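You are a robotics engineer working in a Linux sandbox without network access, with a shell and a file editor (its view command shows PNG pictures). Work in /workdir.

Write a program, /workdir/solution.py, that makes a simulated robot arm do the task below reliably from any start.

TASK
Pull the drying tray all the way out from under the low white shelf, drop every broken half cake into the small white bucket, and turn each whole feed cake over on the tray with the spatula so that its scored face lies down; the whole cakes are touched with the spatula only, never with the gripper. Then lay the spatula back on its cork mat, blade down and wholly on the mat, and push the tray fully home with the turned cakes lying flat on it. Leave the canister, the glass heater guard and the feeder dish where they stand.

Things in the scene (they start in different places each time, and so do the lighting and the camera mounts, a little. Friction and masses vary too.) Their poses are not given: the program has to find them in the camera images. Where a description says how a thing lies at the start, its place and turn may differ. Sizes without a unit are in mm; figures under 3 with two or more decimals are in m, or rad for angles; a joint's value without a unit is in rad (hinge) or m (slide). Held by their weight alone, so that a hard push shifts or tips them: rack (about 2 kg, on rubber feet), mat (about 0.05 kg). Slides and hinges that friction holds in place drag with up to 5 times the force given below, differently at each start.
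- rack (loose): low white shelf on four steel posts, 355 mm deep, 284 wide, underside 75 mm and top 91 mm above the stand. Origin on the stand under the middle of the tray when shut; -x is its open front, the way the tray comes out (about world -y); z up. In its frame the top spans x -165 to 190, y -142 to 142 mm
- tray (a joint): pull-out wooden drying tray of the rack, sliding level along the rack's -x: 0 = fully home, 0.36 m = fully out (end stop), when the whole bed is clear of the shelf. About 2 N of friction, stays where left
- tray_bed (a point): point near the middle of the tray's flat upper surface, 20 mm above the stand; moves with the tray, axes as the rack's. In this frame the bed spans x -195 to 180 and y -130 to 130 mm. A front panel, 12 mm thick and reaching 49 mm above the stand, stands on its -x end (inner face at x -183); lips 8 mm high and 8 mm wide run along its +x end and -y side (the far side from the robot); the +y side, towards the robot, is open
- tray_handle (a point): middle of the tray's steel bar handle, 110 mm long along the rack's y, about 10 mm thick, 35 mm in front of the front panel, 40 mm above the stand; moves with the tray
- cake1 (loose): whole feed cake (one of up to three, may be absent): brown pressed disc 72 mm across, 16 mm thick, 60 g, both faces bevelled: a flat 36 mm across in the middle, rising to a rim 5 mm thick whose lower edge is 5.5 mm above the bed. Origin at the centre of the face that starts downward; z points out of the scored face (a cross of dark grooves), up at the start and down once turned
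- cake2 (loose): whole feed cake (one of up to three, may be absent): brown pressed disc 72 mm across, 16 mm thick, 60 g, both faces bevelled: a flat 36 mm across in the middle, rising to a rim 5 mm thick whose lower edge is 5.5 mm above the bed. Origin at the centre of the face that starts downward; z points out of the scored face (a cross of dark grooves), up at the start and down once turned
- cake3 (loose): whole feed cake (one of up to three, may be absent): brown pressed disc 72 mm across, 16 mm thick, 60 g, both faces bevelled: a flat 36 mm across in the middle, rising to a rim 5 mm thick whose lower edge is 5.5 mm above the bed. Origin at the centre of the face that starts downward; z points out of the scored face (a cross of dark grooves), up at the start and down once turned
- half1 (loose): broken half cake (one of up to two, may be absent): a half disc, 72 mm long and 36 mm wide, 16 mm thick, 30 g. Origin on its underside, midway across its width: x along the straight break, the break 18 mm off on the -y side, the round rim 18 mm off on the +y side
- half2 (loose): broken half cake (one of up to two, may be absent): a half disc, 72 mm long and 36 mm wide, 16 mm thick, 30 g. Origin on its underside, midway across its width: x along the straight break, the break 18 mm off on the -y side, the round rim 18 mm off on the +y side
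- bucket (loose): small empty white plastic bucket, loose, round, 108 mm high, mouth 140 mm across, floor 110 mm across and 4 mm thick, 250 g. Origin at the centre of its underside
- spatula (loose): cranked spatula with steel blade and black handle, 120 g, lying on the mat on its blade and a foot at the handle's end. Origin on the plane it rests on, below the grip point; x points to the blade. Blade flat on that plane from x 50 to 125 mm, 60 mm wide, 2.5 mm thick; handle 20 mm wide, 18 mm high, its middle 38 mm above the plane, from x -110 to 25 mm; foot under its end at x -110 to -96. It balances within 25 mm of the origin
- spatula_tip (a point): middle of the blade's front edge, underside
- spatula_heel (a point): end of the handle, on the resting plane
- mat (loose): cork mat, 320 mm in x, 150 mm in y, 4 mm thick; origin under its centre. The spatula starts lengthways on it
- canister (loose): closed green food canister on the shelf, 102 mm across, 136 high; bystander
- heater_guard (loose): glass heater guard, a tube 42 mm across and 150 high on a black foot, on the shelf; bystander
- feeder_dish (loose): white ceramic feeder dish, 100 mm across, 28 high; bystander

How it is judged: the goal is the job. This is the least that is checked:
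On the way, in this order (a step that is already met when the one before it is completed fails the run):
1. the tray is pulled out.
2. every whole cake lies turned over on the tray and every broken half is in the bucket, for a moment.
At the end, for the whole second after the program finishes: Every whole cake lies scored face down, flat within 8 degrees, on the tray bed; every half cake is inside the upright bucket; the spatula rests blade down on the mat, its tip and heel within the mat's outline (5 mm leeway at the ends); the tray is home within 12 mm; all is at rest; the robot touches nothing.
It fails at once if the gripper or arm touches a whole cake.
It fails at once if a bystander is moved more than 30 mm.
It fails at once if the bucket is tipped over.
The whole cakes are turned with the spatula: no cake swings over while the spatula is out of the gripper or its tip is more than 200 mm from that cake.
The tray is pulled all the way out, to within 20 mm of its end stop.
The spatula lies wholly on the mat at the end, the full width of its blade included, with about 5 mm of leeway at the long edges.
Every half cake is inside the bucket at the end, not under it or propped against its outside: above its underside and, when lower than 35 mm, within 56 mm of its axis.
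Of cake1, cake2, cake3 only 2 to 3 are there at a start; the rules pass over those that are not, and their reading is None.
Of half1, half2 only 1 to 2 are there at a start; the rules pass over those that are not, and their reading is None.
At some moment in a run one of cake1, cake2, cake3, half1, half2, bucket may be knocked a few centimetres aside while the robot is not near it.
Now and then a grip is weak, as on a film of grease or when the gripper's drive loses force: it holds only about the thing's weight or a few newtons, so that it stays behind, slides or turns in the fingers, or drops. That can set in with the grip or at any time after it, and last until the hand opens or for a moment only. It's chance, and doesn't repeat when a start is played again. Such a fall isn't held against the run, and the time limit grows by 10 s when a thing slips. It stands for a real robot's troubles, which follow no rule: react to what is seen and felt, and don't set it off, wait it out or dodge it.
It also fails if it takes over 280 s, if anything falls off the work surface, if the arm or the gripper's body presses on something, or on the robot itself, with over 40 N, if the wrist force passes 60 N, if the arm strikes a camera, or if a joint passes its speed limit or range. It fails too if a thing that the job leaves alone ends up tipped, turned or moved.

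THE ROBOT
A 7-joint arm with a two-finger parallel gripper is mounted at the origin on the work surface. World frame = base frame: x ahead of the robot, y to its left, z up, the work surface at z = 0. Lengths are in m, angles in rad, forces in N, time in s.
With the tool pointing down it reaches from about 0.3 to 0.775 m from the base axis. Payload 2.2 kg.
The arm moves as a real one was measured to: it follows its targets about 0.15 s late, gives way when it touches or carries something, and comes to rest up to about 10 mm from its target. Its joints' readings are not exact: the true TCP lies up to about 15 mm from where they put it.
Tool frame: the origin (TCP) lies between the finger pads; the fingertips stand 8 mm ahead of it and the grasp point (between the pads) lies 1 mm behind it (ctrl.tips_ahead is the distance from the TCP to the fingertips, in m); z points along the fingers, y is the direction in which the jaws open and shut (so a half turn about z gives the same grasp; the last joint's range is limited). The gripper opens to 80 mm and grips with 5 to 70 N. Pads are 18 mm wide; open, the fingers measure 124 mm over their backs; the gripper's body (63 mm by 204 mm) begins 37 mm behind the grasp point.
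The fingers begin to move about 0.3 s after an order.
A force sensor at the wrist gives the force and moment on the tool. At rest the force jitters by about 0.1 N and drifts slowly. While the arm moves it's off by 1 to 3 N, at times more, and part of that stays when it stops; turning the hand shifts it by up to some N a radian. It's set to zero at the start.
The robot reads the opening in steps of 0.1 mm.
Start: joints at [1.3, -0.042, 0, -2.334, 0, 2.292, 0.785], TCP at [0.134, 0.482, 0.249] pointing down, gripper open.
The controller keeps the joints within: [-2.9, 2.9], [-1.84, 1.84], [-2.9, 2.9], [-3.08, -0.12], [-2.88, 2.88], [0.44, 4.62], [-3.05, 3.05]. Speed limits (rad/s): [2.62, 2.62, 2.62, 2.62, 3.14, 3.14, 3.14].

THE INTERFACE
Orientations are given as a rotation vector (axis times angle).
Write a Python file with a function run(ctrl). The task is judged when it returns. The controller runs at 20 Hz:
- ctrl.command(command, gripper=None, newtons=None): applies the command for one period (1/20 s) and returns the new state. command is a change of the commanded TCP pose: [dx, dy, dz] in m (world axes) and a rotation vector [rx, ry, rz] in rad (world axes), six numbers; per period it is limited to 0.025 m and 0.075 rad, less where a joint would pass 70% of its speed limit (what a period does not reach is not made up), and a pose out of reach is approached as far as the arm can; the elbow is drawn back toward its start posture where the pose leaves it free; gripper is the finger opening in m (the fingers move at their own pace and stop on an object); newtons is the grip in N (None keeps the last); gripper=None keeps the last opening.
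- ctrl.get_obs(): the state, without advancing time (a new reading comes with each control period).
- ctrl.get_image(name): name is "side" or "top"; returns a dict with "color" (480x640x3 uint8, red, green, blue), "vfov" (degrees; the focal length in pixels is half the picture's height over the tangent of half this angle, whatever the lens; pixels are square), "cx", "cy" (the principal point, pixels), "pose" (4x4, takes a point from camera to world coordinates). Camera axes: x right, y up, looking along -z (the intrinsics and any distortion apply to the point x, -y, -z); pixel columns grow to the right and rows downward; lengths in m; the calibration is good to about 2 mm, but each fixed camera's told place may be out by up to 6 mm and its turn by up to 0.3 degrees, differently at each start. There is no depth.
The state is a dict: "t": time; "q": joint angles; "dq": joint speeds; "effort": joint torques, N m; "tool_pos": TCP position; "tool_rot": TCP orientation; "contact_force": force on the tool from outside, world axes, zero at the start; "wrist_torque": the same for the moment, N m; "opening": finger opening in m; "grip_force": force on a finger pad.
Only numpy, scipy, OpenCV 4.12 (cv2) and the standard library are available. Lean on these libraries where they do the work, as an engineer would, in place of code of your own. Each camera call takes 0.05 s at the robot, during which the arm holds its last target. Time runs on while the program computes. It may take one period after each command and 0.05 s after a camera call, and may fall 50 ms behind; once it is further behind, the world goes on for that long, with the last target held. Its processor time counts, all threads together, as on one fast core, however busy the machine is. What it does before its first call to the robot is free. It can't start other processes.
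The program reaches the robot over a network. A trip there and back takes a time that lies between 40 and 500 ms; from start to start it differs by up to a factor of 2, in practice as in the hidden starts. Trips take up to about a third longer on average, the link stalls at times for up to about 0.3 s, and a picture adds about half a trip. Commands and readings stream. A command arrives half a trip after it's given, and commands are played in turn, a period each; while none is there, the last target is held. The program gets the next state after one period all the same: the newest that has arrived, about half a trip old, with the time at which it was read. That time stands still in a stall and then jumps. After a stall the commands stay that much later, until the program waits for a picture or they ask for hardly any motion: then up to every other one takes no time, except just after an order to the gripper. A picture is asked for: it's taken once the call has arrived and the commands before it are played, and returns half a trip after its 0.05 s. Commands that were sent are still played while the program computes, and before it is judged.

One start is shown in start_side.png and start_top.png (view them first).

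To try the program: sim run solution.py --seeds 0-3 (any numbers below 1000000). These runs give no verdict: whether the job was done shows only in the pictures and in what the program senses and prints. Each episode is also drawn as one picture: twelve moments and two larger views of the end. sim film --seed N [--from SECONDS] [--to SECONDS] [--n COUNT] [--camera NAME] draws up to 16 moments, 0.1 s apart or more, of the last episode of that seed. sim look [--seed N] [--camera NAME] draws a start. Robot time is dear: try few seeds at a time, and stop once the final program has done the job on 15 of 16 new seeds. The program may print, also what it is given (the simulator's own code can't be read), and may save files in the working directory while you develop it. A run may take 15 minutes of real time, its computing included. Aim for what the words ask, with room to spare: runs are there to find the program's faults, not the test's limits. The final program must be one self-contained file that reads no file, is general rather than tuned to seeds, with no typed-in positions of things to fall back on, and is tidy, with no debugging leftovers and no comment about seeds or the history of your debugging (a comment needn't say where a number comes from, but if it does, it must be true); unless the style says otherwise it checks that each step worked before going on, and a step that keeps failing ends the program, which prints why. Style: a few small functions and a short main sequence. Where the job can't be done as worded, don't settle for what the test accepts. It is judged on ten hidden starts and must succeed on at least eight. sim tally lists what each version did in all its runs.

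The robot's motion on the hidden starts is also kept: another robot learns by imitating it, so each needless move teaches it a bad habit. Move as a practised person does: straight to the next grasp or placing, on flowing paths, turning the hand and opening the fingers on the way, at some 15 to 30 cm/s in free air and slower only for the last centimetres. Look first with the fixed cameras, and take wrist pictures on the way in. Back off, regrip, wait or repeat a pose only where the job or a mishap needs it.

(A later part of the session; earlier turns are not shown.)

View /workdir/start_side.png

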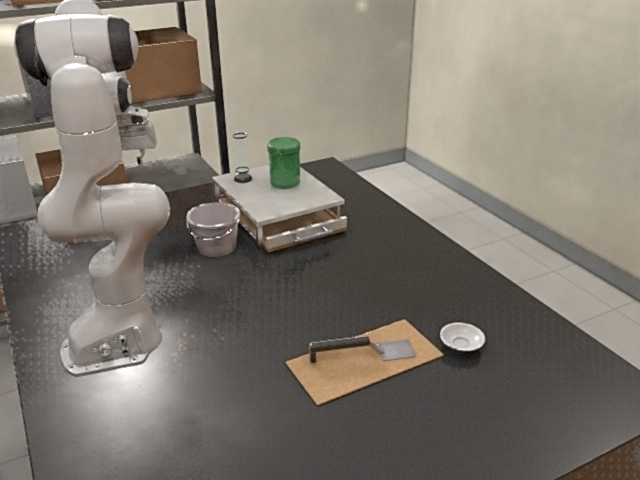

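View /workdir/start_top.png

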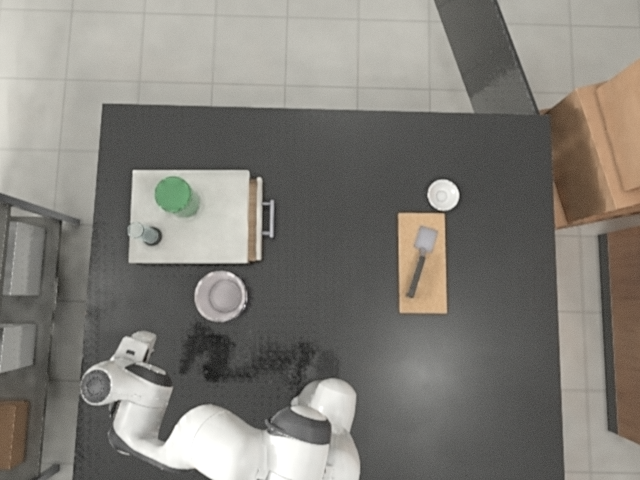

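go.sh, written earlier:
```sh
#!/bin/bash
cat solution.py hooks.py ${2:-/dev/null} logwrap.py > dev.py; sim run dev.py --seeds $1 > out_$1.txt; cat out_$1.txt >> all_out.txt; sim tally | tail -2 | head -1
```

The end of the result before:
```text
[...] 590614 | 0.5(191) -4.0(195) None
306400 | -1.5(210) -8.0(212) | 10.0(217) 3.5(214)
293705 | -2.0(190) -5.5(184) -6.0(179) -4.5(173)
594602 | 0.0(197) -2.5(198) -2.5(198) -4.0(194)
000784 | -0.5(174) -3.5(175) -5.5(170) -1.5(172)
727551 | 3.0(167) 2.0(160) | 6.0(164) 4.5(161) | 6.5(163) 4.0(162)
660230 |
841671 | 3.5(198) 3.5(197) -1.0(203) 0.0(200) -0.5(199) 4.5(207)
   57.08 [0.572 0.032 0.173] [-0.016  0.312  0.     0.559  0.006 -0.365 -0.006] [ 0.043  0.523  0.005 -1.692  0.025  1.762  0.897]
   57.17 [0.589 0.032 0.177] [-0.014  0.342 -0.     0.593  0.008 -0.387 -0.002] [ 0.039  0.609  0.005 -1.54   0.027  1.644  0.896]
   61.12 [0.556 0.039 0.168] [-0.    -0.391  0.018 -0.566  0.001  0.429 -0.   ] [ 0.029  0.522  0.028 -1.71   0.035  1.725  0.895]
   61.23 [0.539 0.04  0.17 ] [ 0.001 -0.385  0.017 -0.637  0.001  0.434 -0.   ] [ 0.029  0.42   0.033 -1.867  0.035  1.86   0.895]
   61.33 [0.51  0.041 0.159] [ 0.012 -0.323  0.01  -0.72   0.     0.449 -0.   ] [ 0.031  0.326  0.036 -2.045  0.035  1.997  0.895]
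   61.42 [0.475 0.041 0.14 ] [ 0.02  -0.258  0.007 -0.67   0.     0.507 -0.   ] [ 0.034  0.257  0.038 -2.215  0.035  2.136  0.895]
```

```bash
cd /workdir && cat -n solution.py | sed -n 1,400p
```

```bash
cd /workdir && cat -n solution.py | sed -n '401,$p'; cat go.sh hooks.py h_rake.py
```

```text
     1	"""Pull out the drying tray, bin the broken halves, turn the whole cakes with the spatula, tidy up.
     2	
     3	Every place is measured in the top camera, and the arm is tied to that camera by the dark cap on
     4	its wrist. A cake is turned by slipping the blade's tip under its near bevel and levering it over
     5	its far rim. The pulled-out tray tips the rack at about 2 N, so the bed is only ever brushed.
     6	A planar pose is (x, y, yaw); a hand pose is (x, y, z, yaw, pitch, roll), with no angles for straight down.
     7	"""
     8	from itertools import product
     9	
    10	import cv2
    11	import numpy as np
    12	from scipy.optimize import minimize
    13	from scipy.spatial.transform import Rotation
    14	
    15	cv2.setNumThreads(1)
    16	
    17	PI = np.pi
    18	UP = np.array([0.0, 0.0, 1.0])
    19	BED_Z, MAT_Z, BAR_Z, PANEL_Z, SHELF_Z, RIM_Z = 0.020, 0.004, 0.040, 0.049, 0.091, 0.108
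    20	BAR_X, STROKE = -0.230, 0.360
    21	BED_LOW, BED_HIGH = np.array([-0.183, -0.122]), np.array([0.172, 0.130])  # inside the panel and the lips
    22	CAKE_R = 0.036
    23	TIP_X, GRIP_Z = 0.125, 0.038  # how far the blade's tip is ahead of and below the spatula's grip point
    24	THROW = 0.090  # how far a cake travels as it is turned
    25	FAST, BRISK, SLOW, TURN_RATE = 0.28, 0.13, 0.04, 1.3
    26	SAG_DOWN, SAG_IN = 0.007, 0.004  # the arm's own weight holds the hand lower and nearer than it reads
    27	LEAN = np.radians(25)
    28	CLEAR_X = -0.2  # a place along the tray where the blade hides no cake
    29	CELL = 0.002  # pixel size of the plan view of the tray
    30	
    31	
    32	class Failure(Exception):
    33	    """A step that could not be done."""
    34	
    35	
    36	# ------------------------------------------------------------------ geometry
    37	
    38	def degrees(first, last, step):
    39	    return np.radians(np.arange(first, last + 1e-6, step))
    40	
    41	
    42	def nearest(angle, to, period):
    43	    """The angle, give or take whole periods, that is closest to another."""
    44	    return angle - period * np.round((angle - to) / period)
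    45	
    46	
    47	def spin(yaw):
    48	    c, s = np.cos(yaw), np.sin(yaw)
    49	    return np.array([[c, -s, 0], [s, c, 0], [0, 0, 1]])
    50	
    51	
    52	def world(pose, points):
    53	    """Points given in the frame of a planar pose, in the world."""
    54	    return np.asarray(points) @ spin(pose[2]).T + [pose[0], pose[1], 0]
    55	
    56	
    57	def local(pose, places):
    58	    """The x and y of world places in the frame of a planar pose."""
    59	    return (np.asarray(places)[..., :2] - pose[:2]) @ spin(pose[2])[:2, :2]
    60	
    61	
    62	def grid(pose, x0, x1, y0, y1, step):
    63	    x, y = np.meshgrid(np.arange(x0, x1 + 1e-6, step), np.arange(y0, y1 + 1e-6, step))
    64	    return world(pose, np.c_[x.ravel(), y.ravel(), np.zeros(x.size)])
    65	
    66	
    67	def gap(places, others):
    68	    """The least level distance between two sets of places."""
    69	    return min((np.linalg.norm(np.atleast_2d(places)[:, :2] - other[:2], axis=1).min() for other in others), default=1.0)
    70	
    71	
    72	def outwards(pose):
    73	    return np.r_[pose[:2], 0] / np.linalg.norm(pose[:2])
    74	
    75	
    76	def hand(point, yaw, pitch=0.0, roll=0.0):
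    77	    return np.r_[point, yaw, pitch, roll]
    78	
    79	
    80	def attitude(pose):
    81	    return Rotation.from_euler("ZYX", pose[3:])
    82	
    83	
    84	def moved(pose, by):
    85	    return pose + np.r_[by, 0, 0, 0]
    86	
    87	
    88	# ------------------------------------------------------------------ shapes
    89	
    90	def outline(corners, z, tint, step=0.008):
    91	    """Edge samples (point, outward normal, tint) along an anticlockwise line of corners.
    92	
    93	    The tint weighs log red, green and blue so that the inside comes out higher than the outside.
    94	    """
    95	    rows = []
    96	    for a, b in zip(np.array(corners[:-1]), np.array(corners[1:])):
    97	        length = np.linalg.norm(b - a)
    98	        count = max(1, round(length / step))
    99	        normal = [(b - a)[1] / length, (a - b)[0] / length, 0]
   100	        rows += [[[*(a + t * (b - a)), z], normal, tint] for t in (np.arange(count) + 0.5) / count]
   101	    return np.array(rows)
   102	
   103	
   104	def box(x0, x1, y0, y1):
   105	    return [(x1, y0), (x1, y1), (x0, y1), (x0, y0), (x1, y0)]
   106	
   107	
   108	def arc(radius, sweep=2 * PI, y=0.0):
   109	    return [(radius * np.cos(a), y + radius * np.sin(a)) for a in np.linspace(0, sweep, round(sweep * 5) + 1)]
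   110	
   111	
   112	def shifted(shape, by):
   113	    return shape + [by, [0, 0, 0], [0, 0, 0]]
   114	
   115	
   116	def stencil(shape, yaw):
   117	    """A plan-view template of three layers: the shape's area, and the doubled angle of its edge normals."""
   118	    cells = np.round(shape[:, 0] @ spin(yaw).T / CELL)[:, :2].astype(np.int32) + 22
   119	    area, edge = np.zeros((45, 45)), np.zeros((45, 45), complex)
   120	    cv2.fillConvexPoly(area, cv2.convexHull(cells), 1)
   121	    np.add.at(edge, (cells[:, 1], cells[:, 0]), (shape[:, 1] @ spin(yaw).T @ [1, 1j, 0]) ** 2 / len(shape))
   122	    return np.float32(np.dstack([0.8 * area / area.sum(), edge.real, edge.imag]))
   123	
   124	
   125	WHITE, DARK, WARM, STEEL = (0, 0, 1), (0, -1, 0), (1, 0, -1), (-1, 0, 1.3)
   126	SHELF = outline(box(-0.165, 0.190, -0.142, 0.142), SHELF_Z, WHITE, 0.02)
   127	PANEL = outline(box(-0.195, -0.183, -0.130, 0.130), PANEL_Z, WHITE)
   128	MAT = outline(box(-0.160, 0.160, -0.075, 0.075), MAT_Z, WARM, 0.02)
   129	BUCKET = outline(arc(0.075), RIM_Z, WHITE, 0.02)
   130	BLADE = outline([(0.05, -0.03), (TIP_X, -0.03), (TIP_X, 0.03), (0.05, 0.03)], 0.002, STEEL)
   131	HANDLE = outline([(0.025, 0.01), (-0.11, 0.01), (-0.11, -0.01), (0.025, -0.01)], GRIP_Z + 0.003, DARK)
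   132	NECK = np.vstack([outline([(0.05, 0.03), (0.05, 0.008), (0.03, 0.008)], 0.01, STEEL, 0.005),
   133	                  outline([(0.03, -0.008), (0.05, -0.008), (0.05, -0.03)], 0.01, STEEL, 0.005)])
   134	SPATULA = np.vstack([BLADE, NECK, HANDLE])
   135	CAKE = outline(arc(CAKE_R), 0, DARK, 0.003)
   136	HALF = outline(arc(CAKE_R, PI, -0.018) + [(CAKE_R, -0.018)], 0, DARK, 0.003)
   137	CAKE_STENCILS = {0.0: stencil(CAKE, 0.0)}
   138	HALF_STENCILS = {yaw: stencil(HALF, yaw) for yaw in degrees(0, 352, 8)}
   139	CAP = outline(arc(0.033), 0, DARK)
   140	CAP_CENTRE = np.array([-0.002, 0.002, -0.288])  # from the TCP, in tool axes with the last joint at pi/4
   141	CAP_SLANT = Rotation.from_rotvec([0.017, -0.207, 0])
   142	
   143	
   144	# ------------------------------------------------------------------ seeing
   145	
   146	class View:
   147	    """One picture, in which outlines of known size are fitted."""
   148	
   149	    def __init__(self, image):
   150	        self.log = np.log(np.asarray(image["color"], np.float32) + 20)
   151	        pose = np.asarray(image["pose"])
   152	        focal = self.log.shape[0] / 2 / np.tan(np.radians(image["vfov"]) / 2)
   153	        lens = np.array([[focal, 0, -image["cx"]], [0, -focal, -image["cy"]], [0, 0, -1]])
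   154	        self.eye, self.rays = pose[:3, 3], pose[:3, :3] @ lens.T
   155	
   156	    def colour(self, places, points):
   157	        """Log colour at every place (rows) plus every point (columns)."""
   158	        a, b = np.float32((np.atleast_2d(places) - self.eye) @ self.rays), np.float32(points @ self.rays)
   159	        u, v, w = (a[:, None, i] + b[:, i] for i in range(3))
   160	        return cv2.remap(self.log, u / w, v / w, cv2.INTER_LINEAR, borderMode=cv2.BORDER_REPLICATE)
   161	
   162	    def plan(self, pose, xs, ys, z):
   163	        """Log colour of a level plane, as seen from straight above."""
   164	        return self.colour(world(pose, np.outer(ys, [0, 1, 0]) + UP * z), np.outer(xs, spin(pose[2])[:, 0]))
   165	
   166	    def match(self, shape, places, yaw, width=0.0025):
   167	        """How well the shape's edges show at each place, from 0 (not at all) towards 1."""
   168	        points, normals = shape[:, 0] @ spin(yaw).T, shape[:, 1] @ spin(yaw).T * width
   169	        step = self.colour(places, points - normals) - self.colour(places, points + normals)
   170	        step = np.einsum("pnc,nc->pn", step, np.float32(shape[:, 2]))
   171	        return np.mean(step / (np.abs(step) + 0.15), axis=1)
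   172	
   173	    def search(self, shape, places, yaws, width):
   174	        """The best planar pose on a grid of places and yaws, refined, and its match."""
   175	        scores = np.array([self.match(shape, places, yaw, width) for yaw in yaws])
   176	        i, j = np.unravel_index(scores.argmax(), scores.shape)
   177	        pose = np.r_[places[j, :2], yaws[i]]
   178	        for blur in np.geomspace(width, 0.0025, 1 + round(width / 0.005)):
   179	            simplex = pose + np.vstack([np.zeros(3), np.diag([blur, blur, 6 * blur])])
   180	            best = minimize(lambda p: -self.match(shape, [p[0], p[1], 0], p[2], blur)[0], pose, method="Nelder-Mead",
   181	                            options={"initial_simplex": simplex, "xatol": 4e-4, "fatol": 1e-3, "maxfev": 120})
   182	            pose = best.x
   183	        return pose, -best.fun
   184	
   185	
   186	def need(found, least, name):
   187	    if found[1] < least:
   188	        raise Failure(f"cannot see the {name}")
   189	    return found[0]
   190	
   191	
   192	def find_rack(view):
   193	    places = grid((0, 0, 0), 0.35, 0.75, 0.1, 0.55, 0.01)
   194	    return need(view.search(SHELF, places, degrees(66, 114, 4), 0.012), 0.35, "shelf")
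   195	
   196	
   197	def find_mat(view):
   198	    places = grid((0, 0, 0), 0.25, 0.75, -0.65, -0.1, 0.015)
   199	    return need(view.search(MAT, places, degrees(-36, 36, 4), 0.012), 0.2, "mat")
   200	
   201	
   202	def find_bucket(view, rack):
   203	    return need(view.search(BUCKET, grid(rack, -0.25, 0.25, 0.19, 0.42, 0.005), [0.0], 0.004), 0.45, "bucket")
   204	
   205	
   206	def find_travel(view, rack):
   207	    """How far the tray is out."""
   208	    travel = np.arange(-0.01, STROKE + 0.015, 0.001)
   209	    scores = view.match(PANEL, world(rack, np.outer(travel, [-1, 0, 0])), rack[2], 0.004)
   210	    return need((travel[scores.argmax()], scores.max()), 0.2, "tray")
   211	
   212	
   213	def find_on_mat(view, mat):
   214	    """The spatula's pose if it lies blade down and wholly on the mat, or else None."""
   215	    yaws = mat[2] + np.r_[degrees(-24, 24, 4), degrees(156, 204, 4)]
   216	    pose, score = view.search(shifted(SPATULA, UP * MAT_Z), grid(mat, -0.07, 0.07, -0.06, 0.06, 0.007), yaws, 0.005)
   217	    inside = np.all(np.abs(local(mat, world(pose, SPATULA[:, 0]))) < [0.163, 0.078])
   218	    return pose if score > 0.3 and inside else None
   219	
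   220	
   221	def find_tip(view, tip, heading):
   222	    """How far beyond the expected tip the held blade's colour ends; None if there is no blade."""
   223	    xs = np.arange(-0.024, 0.026, 0.0005)
   224	    strip = np.exp(view.plan((*tip[:2], heading), xs, np.linspace(-0.018, 0.018, 13), tip[2]))
   225	    steel = np.median(strip[:, :10], axis=(0, 1))
   226	    change = np.linalg.norm(strip - steel, axis=2).mean(0)
   227	    if steel.min() < 105 or np.log(steel) @ WARM > 0.25 or change.max() < 25:
   228	        return None
   229	    start = np.argmax(change > 22)
   230	    return xs[np.argmax(change > change[start:start + 14].max() / 2)]
   231	
   232	
   233	def tray_layers(view, bed, xs, ys):
   234	    """The bed in plan: where it is darker than its wood, and the doubled angle of its sharp edges."""
   235	    log = view.plan(bed, xs, ys, BED_Z + 0.011)
   236	    matt = np.log(np.maximum(np.exp(log) @ np.float32([1, 1, -1.5]), 10))  # blind to white highlights
   237	    matt = cv2.GaussianBlur(matt, (0, 0), 1)
   238	    matt = np.where(log @ WARM > 0.15, matt - np.percentile(matt, 85, axis=0), 0)  # evens out the shelf's shadow
   239	    wood = cv2.morphologyEx(cv2.blur(matt, (5, 5)), cv2.MORPH_CLOSE, np.ones((51, 51)))
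   240	    down, across = np.gradient(cv2.GaussianBlur(log.mean(-1), (0, 0), 0.8))
   241	    edge = (across + 1j * down) ** 2 / (across ** 2 + down ** 2 + 0.012 ** 2)
   242	    return np.float32(np.dstack([np.clip((wood - matt - 0.06) / 0.1, 0, 1), edge.real, edge.imag]))
   243	
   244	
   245	def claim(layers, stencils, radius, least):
   246	    """Pieces (sharpness, column, row, yaw) at dark patches that fill a disc; each is struck from the layers."""
   247	    probe = cv2.getStructuringElement(cv2.MORPH_ELLIPSE, (2 * radius + 1,) * 2)
   248	    dark, pieces = layers[..., 0].copy(), []
   249	    while True:
   250	        _, fill, _, (j, i) = cv2.minMaxLoc(cv2.filter2D(dark, -1, probe / probe.sum())[32:-32, 32:-32])
   251	        if fill < least:
   252	            return sorted(pieces, reverse=True)
   253	        cv2.circle(dark, (j + 32, i + 32), 14, 0, -1)
   254	        fits = np.array([cv2.matchTemplate(layers[i:i + 65, j:j + 65], s, cv2.TM_CCORR) for s in stencils.values()])
   255	        k, row, column = np.unravel_index(fits.argmax(), fits.shape)
   256	        yaw, window = list(stencils)[k], np.s_[i + row:i + row + 45, j + column:j + column + 45]
   257	        sharpness = np.sum(layers[window][..., 1:] * stencils[yaw][..., 1:])
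   258	        if sharpness > 0.38:
   259	            area = cv2.dilate(stencils[yaw][..., 0], np.ones((5, 5))) > 0
   260	            layers[window][area], dark[window][area] = (-1, 0, 0), 0
   261	            pieces.append((sharpness, j + column - 10, i + row - 10, yaw))
   262	
   263	
   264	def find_pieces(view, bed, halves_gone=False):
   265	    """Poses of the whole cakes and of the halves on the tray, the surest first.
   266	
   267	    The size of a dark patch tells which it is. As shadows are dark too, sharp edges tell its exact place.
   268	    """
   269	    xs, ys = np.arange(-0.182, 0.172, CELL), np.arange(-0.120, 0.128, CELL)
   270	    layers = np.pad(tray_layers(view, bed, xs, ys), [(32, 32), (32, 32), (0, 0)])
   271	    cakes = claim(layers, CAKE_STENCILS, 21, 0.55 if halves_gone else 0.83)
   272	    halves = [] if halves_gone else claim(layers, HALF_STENCILS, 10, 0.72)
   273	    return [[np.r_[world(bed, [xs[0] + j * CELL, ys[0] + i * CELL, 0])[:2], bed[2] + yaw] for _, j, i, yaw in pieces]
   274	            for pieces in (cakes, halves)]
   275	
   276	
   277	def find_strays(view, bed, bucket):
   278	    """Poses of halves that fell on the table between the tray and the robot."""
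   279	    xs, ys = np.arange(-0.2, 0.5, CELL), np.arange(0.138, 0.45, CELL)
   280	    brown = np.uint8(view.plan(bed, xs, ys, 0.01) @ WARM > 0.22)
   281	    strays = []
   282	    for blob in cv2.findContours(brown, cv2.RETR_EXTERNAL, cv2.CHAIN_APPROX_SIMPLE)[0]:
   283	        (j, i), (length, width), angle = cv2.minAreaRect(blob)
   284	        place = world(bed, [xs[0] + j * CELL, ys[0] + i * CELL, 0])
   285	        if 0.05 < max(length, width) * CELL < 0.09 and min(length, width) * CELL > 0.012 and gap(place, [bucket]) > 0.07:
   286	            strays.append(np.r_[place[:2], bed[2] + np.radians(angle + 90 * (width > length))])
   287	    return strays
   288	
   289	
   290	def groove_depth(view, cake):
   291	    """How much darker, in log brightness, the darkest cross on a cake's upper face is than its flanks."""
   292	    radii = np.linspace(0.008, 0.028, 8)
   293	    arms = np.array([[[r, y, 0] for r in radii for y in (-0.005, 0, 0.005)] @ spin(a).T for a in degrees(0, 357, 3)])
   294	    places = grid(cake, -0.006, 0.006, -0.006, 0.006, 0.002) + UP * (BED_Z + 0.015)
   295	    grey = view.colour(places, arms.reshape(-1, 3)).mean(-1).reshape(len(places), 4, -1, len(radii), 3)
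   296	    return np.sort((grey @ [0.5, -1, 0.5]).mean(3), axis=1)[:, :3].mean(1).max()  # a shadow's edge can mimic one arm
   297	
   298	
   299	def cap_frame(obs):
   300	    """Centre and orientation of the cap on the wrist, as the joints tell them."""
   301	    wrist = Rotation.from_rotvec(obs["tool_rot"]) * Rotation.from_rotvec(UP * (PI / 4 - obs["q"][6]))
   302	    return obs["tool_pos"] + wrist.apply(CAP_CENTRE), (wrist * CAP_SLANT).as_matrix()
   303	
   304	
   305	def find_cap(view, centre, slant):
   306	    """How far the cap is seen from where it should be, and the match."""
   307	    shape = np.stack([CAP[:, 0] @ slant.T + centre, CAP[:, 1] @ slant.T, CAP[:, 2]], axis=1)
   308	    offsets = grid((0, 0, 0), -0.025, 0.025, -0.025, 0.025, 0.001)
   309	    scores = view.match(shape, offsets, 0)
   310	    return offsets[scores.argmax(), :2], scores.max()
   311	
   312	
   313	# ------------------------------------------------------------------ moving
   314	
   315	def reachable(pose):
   316	    """The pose, eased outwards if the elbow would fold too far, and turned if the last joint would run out."""
   317	    wrist = pose[:3] + attitude(pose).apply(UP) * 0.210 - UP * 0.333
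   318	    short = 0.088 + np.sqrt(max(0.208 ** 2 - wrist[2] ** 2, 0)) - np.linalg.norm(wrist[:2])
   319	    bearing = np.arctan2(pose[1], pose[0])
   320	    eased = moved(pose, outwards(pose) * max(short, 0))
   321	    eased[3] = np.clip(pose[3], bearing - 2.15, bearing + 3.75)
   322	    return eased
   323	
   324	
   325	def within_reach(pose):
   326	    return np.allclose(reachable(pose), pose)
   327	
   328	
   329	class Arm:
   330	    """Steers the hand in the top camera's world."""
   331	
   332	    def __init__(self, ctrl):
   333	        self.ctrl, self.obs = ctrl, ctrl.get_obs()
   334	        self.offset = UP * -SAG_DOWN  # where the wrist is less where the joints put it
   335	        self.sent = np.r_[self.obs["tool_pos"], 0, 0, 0]
   336	        self.sent = self.pose - self.shift
   337	
   338	    @property
   339	    def shift(self):
   340	        """The true hand pose less the read one."""
   341	        return np.r_[self.offset - SAG_IN * outwards(self.sent), 0, 0, 0]
   342	
   343	    @property
   344	    def target(self):
   345	        return self.sent + self.shift
   346	
   347	    @property
   348	    def pose(self):
   349	        angles = (Rotation.from_rotvec(self.obs["tool_rot"]) * Rotation.from_rotvec([PI, 0, 0])).as_euler("ZYX")
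   350	        return np.r_[self.obs["tool_pos"], nearest(angles, self.sent[3:], 2 * PI)] + self.shift
   351	
   352	    def empty(self):
   353	        return self.obs["opening"] < 0.008
   354	
   355	    def step(self, pose, opening=None, newtons=None):
   356	        send = reachable(pose - self.shift)
   357	        turn = (attitude(send) * attitude(self.sent).inv()).as_rotvec()
   358	        self.obs = self.ctrl.command(np.r_[send[:3] - self.sent[:3], turn], gripper=opening, newtons=newtons)
   359	        self.sent = send
   360	
   361	    def move(self, *legs, opening=None, newtons=None, stop=None):
   362	        """Flow through (pose, speed) legs with rounded corners; true if stop() cut the move short."""
   363	        path = [self.target]
   364	        for pose, speed in legs:
   365	            change = pose - path[-1]
   366	            seconds = max(np.linalg.norm(change[:3]) / speed, np.linalg.norm(change[3:] * [1, 1.5, 2]) / TURN_RATE)
   367	            path.extend(np.linspace(path[-1], pose, int(seconds * 20) + 2)[1:])
   368	        window = np.hanning(10)[1:-1]
   369	        path = np.array([path[0]] * 6 + path + [path[-1]] * 7)
   370	        for i in range(len(path) - 7):
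   371	            self.step(window @ path[i:i + 8] / window.sum(), opening, newtons)
   372	            if stop and stop():
   373	                return True
   374	            if np.linalg.norm(self.obs["contact_force"]) > 30:
   375	                self.step(self.pose)
   376	                raise Failure("the hand has run into something")
   377	        return False
   378	
   379	    def approach(self, via, pose, opening, speed=0.05, beyond=0.0, feel=4.0):
   380	        """Come in along the fingers, slowly at the last; true if a finger felt more than `feel` newtons."""
   381	        way = attitude(pose).apply(-UP)
   382	        pose = moved(pose, outwards(pose) * 0.005)  # friction holds a sinking hand short
   383	        return self.move(*via, (moved(pose, way * -0.07), FAST), (moved(pose, way * -0.016), BRISK),
   384	                         (moved(pose, way * beyond), speed), opening=opening,
   385	                         stop=lambda: self.obs["grip_force"] > feel and abs(self.obs["opening"] - opening) < 0.002)
   386	
   387	    def fingers(self, opening, newtons=None):
   388	        """Open or close until the fingers arrive or stop."""
   389	        seen = []
   390	        while len(seen) < 40:
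   391	            self.step(self.target, opening, newtons)
   392	            seen.append(self.obs["opening"])
   393	            if abs(seen[-1] - opening) < 0.004 or (len(seen) > 13 and np.ptp(seen[-4:]) < 0.0003):
   394	                break
   395	
   396	    def grip(self, newtons):
   397	        """Close the fingers, afresh if the hold feels weak; true if something is firmly held."""
   398	        for _ in range(3):
   399	            self.fingers(0, newtons)
   400	            if self.empty() or self.obs["grip_force"] > 0.4 * newtons:
```

```text
   401	                return not self.empty()
   402	            self.fingers(self.obs["opening"] + 0.016)
   403	        raise Failure("the gripper stays weak")
   404	
   405	    def settle(self):
   406	        """Wait until the hand, which trails its target, has all but stopped."""
   407	        for _ in range(10):
   408	            pose, then = self.pose, self.obs["t"]
   409	            self.step(self.target)
   410	            self.step(self.target)
   411	            if np.linalg.norm((self.pose - pose) * [1, 1, 1, 0.1, 0.2, 0.2]) < 0.015 * (self.obs["t"] - then):
   412	                break
   413	
   414	    def look(self):
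   415	        """Take a picture; if the arm stood still for it, note where the hand really is."""
   416	        before = cap_frame(self.obs)[0]
   417	        view = View(self.ctrl.get_image("top"))
   418	        self.obs = self.ctrl.get_obs()
   419	        centre, slant = cap_frame(self.obs)
   420	        if np.linalg.norm(centre - before) < 0.005:
   421	            offset, score = find_cap(view, centre + UP * self.offset[2], slant)
   422	            if score > 0.45:
   423	                self.offset[:2] = offset
   424	        return view
   425	
   426	
   427	# ------------------------------------------------------------------ the tray
   428	
   429	def corner(rack, z=0.15):
   430	    """A hand pose off the shelf's near front corner, clear of what stands on the shelf."""
   431	    return hand(world(rack, [-0.22, 0.21, z]), rack[2] - PI / 2)
   432	
   433	
   434	def at_bar(rack, travel):
   435	    """The hand on the tray's bar; near the shelf it leans away to keep its body clear."""
   436	    return hand(world(rack, [BAR_X - travel, 0, BAR_Z]), rack[2] - PI / 2, 0, np.interp(travel, [0.04, 0.29], [LEAN, 0]))
   437	
   438	
   439	def aside(rack):
   440	    """A hand pose beyond the pulled-out tray that leaves the whole bed in view."""
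   441	    return hand(world(rack, [BAR_X - STROKE - 0.03, 0, 0.13]), rack[2] - PI / 2, 0, LEAN)
   442	
   443	
   444	def pull_tray(arm, view, rack):
   445	    """Pull the tray to its end stop; returns a view of it."""
   446	    via, travel = [(hand(world(rack, [-0.24, 0.15, 0.21]), rack[2] - PI / 2, 0, LEAN), FAST)], find_travel(view, rack)
   447	    for _ in range(4):
   448	        arm.approach(via, at_bar(rack, travel), 0.032)
   449	        if arm.grip(15):
   450	            arm.look()
   451	            stops = [t for t in (0.04, 0.29, STROKE - 0.015) if t > travel]
   452	            arm.move(*[(at_bar(rack, t), 0.2) for t in stops], (at_bar(rack, STROKE + 0.014), 0.06))
   453	            arm.move((at_bar(rack, STROKE), SLOW), opening=0.032)
   454	        arm.fingers(0.032)
   455	        arm.move((moved(arm.target, attitude(arm.target).apply(UP) * 0.045), FAST), (aside(rack), FAST))
   456	        view, via = arm.look(), []
   457	        travel = find_travel(view, rack)
   458	        if travel > STROKE - 0.014:
   459	            return view
   460	    raise Failure("the tray does not come all the way out")
   461	
   462	
   463	def push_tray(arm, rack):
   464	    """Push the tray home with the side of the shut fingers; returns a view of the result."""
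   465	    travel = STROKE
   466	
   467	    def behind_bar(travel, z=BAR_Z):
   468	        return hand(world(rack, [BAR_X - 0.014 - travel, 0, z]), rack[2])
   469	    for _ in range(3):
   470	        arm.move((behind_bar(travel + 0.012, 0.09), FAST), (behind_bar(travel + 0.012), BRISK), (behind_bar(travel - 0.01), 0.06),
   471	                 (behind_bar(0.02), 0.18), (behind_bar(-0.016), 0.05), opening=0, newtons=15)
   472	        arm.move((behind_bar(0.02), BRISK), (behind_bar(0.17, 0.12), FAST))
   473	        view = arm.look()
   474	        rack = find_rack(view)
   475	        travel = find_travel(view, rack)
   476	        if travel < 0.008:
   477	            return view
   478	    raise Failure("the tray does not go home")
   479	
   480	
   481	# ------------------------------------------------------------------ the halves
   482	
   483	def plan_pinch(half, cakes, bed):
   484	    """A planar pose and an opening for gripping a half, with the fingers well clear of the whole cakes."""
   485	    def merit(option):
   486	        slide, twist, opening = option
   487	        pose = np.r_[world(half, [slide, 0, 0])[:2], nearest(half[2] + twist, 0, PI)]
   488	        fingers = grid(pose, -0.011, 0.011, -opening / 2 - 0.013, opening / 2 + 0.013, 0.002)
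   489	        body = local(bed, grid(pose, -0.02, 0.02, -0.102, 0.102, 0.004))
   490	        to_shelf = 0.195 - body[body[:, 1] < 0.145, 0].max(initial=0)
   491	        room = min(gap(fingers, cakes) - CAKE_R, to_shelf + 0.006, 0.018)
   492	        return room - 0.3 * abs(slide) - 0.015 * abs(twist) + 0.3 * opening, room, pose, opening
   493	    _, room, pose, opening = max(map(merit, product((0, -0.008, 0.008), degrees(-30, 30, 15), (0.064, 0.056))), key=lambda m: m[0])
   494	    if room < 0.003:
   495	        raise Failure("there is no room for the fingers beside a half cake")
   496	    return pose, opening
   497	
   498	
   499	def grip_half(arm, via, pose, opening, floor):
   500	    """Go down astride a half until the fingertips feel the floor, which also tells the hand's height, and grip."""
   501	    grasp = hand([*pose[:2], floor + arm.ctrl.tips_ahead], pose[2])
   502	    felt = arm.approach(via, grasp, opening, speed=0.025, beyond=0.016, feel=0.2)
   503	    error = grasp[2] - arm.pose[2]
   504	    if felt and abs(arm.offset[2] + error + SAG_DOWN) < 0.009:
   505	        arm.offset[2] += error
   506	    arm.move((moved(grasp, UP * 0.002), SLOW), opening=0, newtons=15)
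   507	    arm.grip(15)
   508	
   509	
   510	def drop_in_bucket(arm, rack, bucket):
   511	    """Carry what is held into the bucket's mouth and let go; false if it was lost on the way."""
   512	    over = hand([*bucket[:2], RIM_Z + 0.04], rack[2] - PI / 2)
   513	    lost = arm.move((moved(arm.target, UP * 0.07), FAST), (corner(rack), FAST), (over, FAST),
   514	                    (moved(over, UP * -0.05), BRISK), stop=arm.empty)
   515	    if lost:
   516	        arm.move((corner(rack, 0.17), FAST), opening=0.05)
   517	        arm.settle()
   518	    else:
   519	        arm.fingers(0.05)
   520	        arm.move((over, FAST))
   521	    return not lost
   522	
   523	
   524	def bin_halves(arm, view, rack, bed):
   525	    """Drop every half into the bucket; returns the last view, the bucket, the number of cakes and the way on."""
   526	    via, bucket = [], find_bucket(view, rack)
   527	    cakes, halves = find_pieces(view, bed)
   528	    count, left = len(cakes), len(halves)
   529	    for _ in range(7):
   530	        floor = BED_Z
   531	        if not halves and left > 0:
   532	            arm.move(*via, (aside(rack), FAST))
   533	            view, via = arm.look(), []
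   534	            cakes, halves = find_pieces(view, bed)
   535	            if not halves:
   536	                halves, floor = find_strays(view, bed, find_bucket(view, rack)), 0.0
   537	        if not halves:
   538	            return view, bucket, count, via
   539	        if len(cakes) < count:
   540	            raise Failure("cannot tell the halves from the whole cakes")
   541	        half = min(halves, key=lambda h: gap(h, [arm.pose]))
   542	        grip_half(arm, via, *plan_pinch(half, cakes, bed), floor)
   543	        bucket = find_bucket(arm.look(), rack)
   544	        binned = drop_in_bucket(arm, rack, bucket)
   545	        left -= binned
   546	        view, via = arm.look(), [(corner(rack), FAST)] if binned else []
   547	        cakes, halves = find_pieces(view, bed)
   548	    raise Failure("a half cake does not get into the bucket")
   549	
   550	
   551	# ------------------------------------------------------------------ the spatula
   552	
   553	class Spatula:
   554	    """The spatula, known while in the hand by where its tip is in the hand's axes."""
   555	
   556	    def __init__(self, arm, rack, bed, mat):
   557	        self.arm, self.rack, self.bed, self.mat, self.tip = arm, rack, bed, mat, None
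   558	
   559	    def holding(self, tip, heading, dip=0.0):
   560	        """The hand pose that puts the tip at a point, with the blade heading one way and dipping."""
   561	        pose = hand(tip, heading, dip) if self.tip[0] > 0 else hand(tip, heading + PI, -dip)
   562	        return moved(pose, -attitude(pose).apply(self.tip))
   563	
   564	    def loose(self):
   565	        return self.arm.empty() or self.arm.obs["grip_force"] < 15
   566	
   567	    def find_fallen(self, view):
   568	        """Its pose off the mat, and the heights at which its blade and its foot rest."""
   569	        places = grid(self.bed, -0.5, 0.2, -0.05, 0.36, 0.008)
   570	        pose = need(view.search(shifted(SPATULA, UP * 0.01), places, degrees(0, 354, 6), 0.006), 0.3, "spatula lying flat")
   571	        on_bed = np.all(np.abs(local(self.bed, world(pose, [[0.11, 0, 0], [-0.1, 0, 0]]))) < [0.19, 0.13], axis=1)
   572	        return pose, *(BED_Z * on_bed)
   573	
   574	    def grasp(self, via, pose, blade_z=MAT_Z, foot_z=MAT_Z):
   575	        """Grip it where it balances; true if it is in the hand."""
   576	        arm, yaw = self.arm, nearest(pose[2], 0, PI)
   577	        dip = (foot_z - blade_z) / 0.2 * np.cos(pose[2] - yaw)
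   578	        arm.approach(via, hand([*pose[:2], (blade_z + foot_z) / 2 + GRIP_Z], yaw, dip), 0.05, speed=0.06)
   579	        if not (arm.grip(70) and 0.015 < arm.obs["opening"] < 0.025):
   580	            arm.fingers(0.05)
   581	            arm.move((moved(arm.target, UP * 0.07), FAST))
   582	            return False
   583	        arm.look()
   584	        self.tip = attitude(arm.pose).inv().apply(world(pose, [TIP_X, 0, blade_z]) - arm.pose[:3]) * [1, 0, 1]
   585	        return True
   586	
   587	    def take(self, view=None, via=()):
   588	        """Lift it off the mat; if it lies elsewhere, it is put back there first, which squares it."""
   589	        for _ in range(4):
   590	            if view is None:
   591	                self.arm.move((corner(self.rack, 0.19), FAST), (moved(corner(self.rack, 0.19), [0, 0.1, 0]), FAST))
   592	                view, via = self.arm.look(), ()
   593	                self.mat = find_mat(view)
   594	            pose = find_on_mat(view, self.mat)
   595	            if pose is not None and self.grasp(via, pose):
   596	                return
   597	            if pose is None and self.grasp(via, *self.find_fallen(view)):
   598	                self.lay(askew=True)
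   599	            view = None
   600	        raise Failure("cannot get hold of the spatula")
   601	
   602	    def check(self, view, leeway):
   603	        """Measure the tip afresh; false if the spatula has slipped."""
   604	        pose, sign = self.arm.pose, np.sign(self.tip[0])
   605	        beyond = find_tip(view, pose[:3] + attitude(pose).apply(self.tip), pose[3] - PI * (sign < 0))
   606	        if self.loose() or beyond is None or abs(beyond) > leeway:
   607	            return False
   608	        self.tip[0] += sign * beyond
   609	        return True
   610	
   611	    def stroke(self, *legs):
   612	        """Move the blade over the bed, and draw it off if it snags or comes loose."""
   613	        arm, free = self.arm, self.arm.obs["contact_force"]
   614	        if arm.move(*legs, stop=lambda: self.loose() or np.linalg.norm((arm.obs["contact_force"] - free)[:2]) > 6):
   615	            arm.move((moved(arm.pose, spin(self.bed[2]) @ [0, 0.015, 0.035]), BRISK))
   616	
   617	    def lay(self, askew=False):
   618	        """Set it down along the mat, a little towards the side away from the tray, and lift the hand off.
   619	
   620	        If it may hang askew, the hand comes down in an arc about the tip, so that the mat levels it.
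   621	        """
   622	        arm = self.arm
   623	        for heading in nearest(self.mat[2], 0, PI) + np.array([0, -PI]):
   624	            ahead = spin(heading)[:, 0]
   625	            down = self.holding(world(self.mat, [0.008, -0.018, MAT_Z]) + ahead * 0.118, heading)
   626	            if within_reach(down):
   627	                break
   628	        stations = [(0.07, 0.11), (0.04, 0.06), (0.008, 0.02)] if askew else [(0, 0.07), (0, 0.015)]
   629	        above, *sinking = [moved(down, ahead * x + UP * z) for x, z in stations]
   630	        start = np.r_[arm.target[:2], max(arm.target[2], above[2]), arm.target[3:]]
   631	        arm.move((start, FAST), (above, FAST), *[(pose, BRISK) for pose in sinking], (moved(down, UP * -0.003), SLOW),
   632	                 newtons=15 if askew else None, stop=arm.empty)
   633	        arm.fingers(0.045)
   634	        arm.move((moved(arm.target, UP * 0.05), FAST))
   635	
   636	
   637	# ------------------------------------------------------------------ the whole cakes
   638	
   639	def plan_turn(spatula, cake, others, bucket):
   640	    """The lane (planar pose at the cake) with most room for the spatula and the falling cake, and that room."""
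   641	    bed = spatula.bed
   642	
   643	    def merit(swerve):
   644	        lane = np.r_[cake[:2], bed[2] - PI / 2 + swerve]
   645	        fall, blade, handle = (world(lane, np.outer(s, [1, 0, 0])) for s in ([THROW], [-0.04, -0.07, -0.1], [-0.18, -0.24, -0.29]))
   646	        across = local(bed, blade[:2])[:, 0]
   647	        room = min(gap(fall, others) - 2 * CAKE_R, gap(np.vstack([blade, (cake[:2] @ np.eye(2, 3) + fall) / 2]), others) - 0.066,
   648	                   np.min([local(bed, fall) - BED_LOW, BED_HIGH - local(bed, fall)]) - CAKE_R,
   649	                   np.min([across - BED_LOW[0], BED_HIGH[0] - across]) - 0.032, gap(handle, [bucket]) - 0.09, 0.008)
   650	        turnable = within_reach(spatula.holding(world(lane, [-0.06, 0, BED_Z]), lane[2], np.radians(26)))
   651	        return turnable, room - 0.01 * abs(swerve), lane, room
   652	    return max(map(merit, degrees(-32, 32, 8)), key=lambda m: m[:2])[2:]
   653	
   654	
   655	def turn_cake(spatula, lane):
   656	    """Slide the tip under the cake's near bevel and swing it up and over, about the cake's far rim.
   657	
   658	    The tip must come down well inside the open edge, so a cake that lies too near it is first nudged inwards.
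   659	    """
   660	    def tip(ahead, z):
   661	        return spatula.holding(world(lane, [ahead, 0, BED_Z + z]), lane[2], dip)
   662	    edge = (BED_HIGH[1] - local(spatula.bed, lane)[1]) / np.sin(spatula.bed[2] - lane[2])
   663	    down = max(-0.050, 0.022 - edge)
   664	    nudge = max(0, down + 0.046)
   665	    for dip in degrees(14, 26, 2):
   666	        if within_reach(tip(-0.056, 0)):
   667	            break
   668	    swing = [(tip(nudge + 0.042 - radius * np.cos(a), radius * np.sin(a)), 0.075)
   669	             for a, radius in zip(degrees(10, 120, 10), np.linspace(0.061, 0.054, 12))]
   670	    spatula.stroke((tip(-0.056, 0.035), FAST), (tip(-0.054, 0.005), 0.08), (tip(down, 0.004), SLOW),
   671	                   (tip(down + 0.005, -0.005), 0.03), (tip(nudge - 0.020, -0.005), SLOW), *swing)
   672	
   673	
   674	def rake_cake(spatula, cake):
   675	    """Reach over a cake with the blade tilted steeply and draw it back towards the open side."""
   676	    heading = spatula.bed[2] - PI / 2
   677	
   678	    def tip(ahead, z):
   679	        return spatula.holding(world((*cake[:2], heading), [ahead, 0, BED_Z + z]), heading, np.radians(42))
   680	    spatula.stroke((tip(0.058, 0.05), 0.2), (tip(0.058, 0.004), 0.05), (tip(-0.005, 0.004), SLOW), (tip(0.0, 0.05), BRISK))
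   681	
   682	
   683	def survey(spatula, count, x):
   684	    """Hold the blade level over the tray's open edge, at x along it, and look; returns the view and the cakes."""
   685	    arm, bed = spatula.arm, spatula.bed
   686	    for x in x, CLEAR_X:
   687	        hover = reachable(spatula.holding(world(bed, [x, 0.11, BED_Z + 0.05]), bed[2] - PI / 2, -0.02))
   688	        start = np.r_[arm.target[:2], max(arm.target[2], hover[2]), arm.target[3:]]
   689	        if arm.move((start, FAST), (hover, 0.22), stop=spatula.loose):
   690	            return None, []
   691	        arm.settle()
   692	        view = arm.look()
   693	        cakes = find_pieces(view, bed, halves_gone=True)[0][:count]
   694	        if len(cakes) == count:
   695	            return view, sorted(cakes, key=lambda cake: local(bed, cake)[0])
   696	    raise Failure("a whole cake is no longer to be seen on the tray")
   697	
   698	
   699	def propped(cake, cakes, bed):
   700	    """Whether a cake lies on the far lip or overlaps one beyond it."""
   701	    y = local(bed, cake)[1]
   702	    return y < BED_LOW[1] + CAKE_R - 0.005 or gap(cake, [c for c in cakes if local(bed, c)[1] < y]) < 2 * CAKE_R - 0.007
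   703	
   704	
   705	def turn_cakes(spatula, count, bucket):
   706	    """Turn cakes until none shows its grooves and all lie flat; returns the last view."""
   707	    bed, x, leeway = spatula.bed, CLEAR_X, 0.014
   708	    for _ in range(12):
   709	        view, cakes = survey(spatula, count, x)
   710	        scored = [c for c in cakes if groove_depth(view, c) > 0.017 - 0.1 * local(bed, c)[1]]  # unturned ones lie nearer
   711	        uneven = [c for c in cakes if propped(c, cakes, bed)]
   712	        if cakes and not scored and not uneven:
   713	            return view
   714	        if view is None or not spatula.check(view, leeway):
   715	            spatula.lay(askew=True)
   716	            spatula.take()
   717	            x, leeway = CLEAR_X, 0.014
   718	            continue
   719	        cake = (scored + uneven)[0]
   720	        x, leeway = local(bed, cake)[0], 0.007
   721	        lane, room = plan_turn(spatula, cake, [c for c in cakes if c is not cake], bucket)
   722	        if scored and (room > -0.004 or local(bed, cake)[1] > 0.03):
   723	            turn_cake(spatula, lane)
   724	        else:
   725	            rake_cake(spatula, cake)
   726	    raise Failure("a cake does not turn over")
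   727	
   728	
   729	def run(ctrl):
   730	    try:
   731	        arm = Arm(ctrl)
   732	        view = arm.look()
   733	        rack, mat = find_rack(view), find_mat(view)
   734	        bed = np.r_[world(rack, [-STROKE, 0, 0])[:2], rack[2]]
   735	        spatula = Spatula(arm, rack, bed, mat)
   736	
   737	        view = pull_tray(arm, view, rack)
   738	        view, bucket, count, via = bin_halves(arm, view, rack, bed)
   739	        spatula.take(view, via)
   740	        view = turn_cakes(spatula, count, bucket)
   741	        spatula.lay()
   742	        view = push_tray(arm, find_rack(view))
   743	        if find_on_mat(view, find_mat(view)) is None:
   744	            raise Failure("the spatula is not on its mat")
   745	    except Failure as failure:
   746	        print("Stopped:", failure)
#!/bin/bash
cat solution.py hooks.py ${2:-/dev/null} logwrap.py > dev.py; sim run dev.py --seeds $1 > out_$1.txt; cat out_$1.txt >> all_out.txt; sim tally | tail -2 | head -1

_A=[None]
def _f(x):
    if isinstance(x,np.ndarray): return str(np.round(x*1000).astype(int).tolist())
    if isinstance(x,(float,np.floating)): return '%.3f'%x
    if isinstance(x,(list,tuple)): return '('+' '.join(map(_f,x))+')'
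    return '.' if isinstance(x,View) else str(x)
def _hook(owner,name,state=False,fmt=None):
    g=globals();f=g[name] if owner is None else getattr(owner,name)
    def w(*a,**k):
        if owner is Arm:_A[0]=a[0]
        r=f(*a,**k);m=_A[0]
        s=' at %s err %s F %s op %.1f'%(_f(m.pose),_f(m.pose-m.target),np.round(m.obs['contact_force'],1),m.obs['opening']*1e3) if state else ''
        print('%.1f %s %s%s'%(m.obs['t'] if m else 0,name,fmt(a,r) if fmt else _f(r),s));return r
    if owner is None:g[name]=w
    else:setattr(owner,name,w)
for _n in 'find_cap find_travel find_on_mat find_strays plan_pinch plan_turn groove_depth drop_in_bucket rake_cake turn_cake'.split():_hook(None,_n)
_hook(None,'claim',fmt=lambda a,r:[(round(float(f),2),int(j*2-182),int(i*2-120)) for f,j,i,y in r])
_hook(None,'find_tip')
_hook(None,'grip_half',True,fmt=lambda a,r:'shift '+_f(a[0].shift[:3]))
_hook(Arm,'approach',True)
_hook(Spatula,'grasp',True,fmt=lambda a,r:_f([r,a[0].tip]));_hook(Spatula,'check',fmt=lambda a,r:_f([r,a[0].tip]));_hook(Spatula,'lay');_hook(Spatula,'find_fallen');_hook(Arm,'grip',fmt=lambda a,r:_f([r,a[0].obs['grip_force']]))
_ts=turn_cakes
def turn_cakes(sp,count,bucket):
    v,c=survey(sp,count,CLEAR_X);sp.check(v,.014);rake_cake(sp,c[0])
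    _ts(sp,count,bucket)
    v,c=survey(sp,count,0.1);sp.check(v,.014);rake_cake(sp,c[-1]);v,c=survey(sp,count,0.1);sp.check(v,.014)
    return v
```

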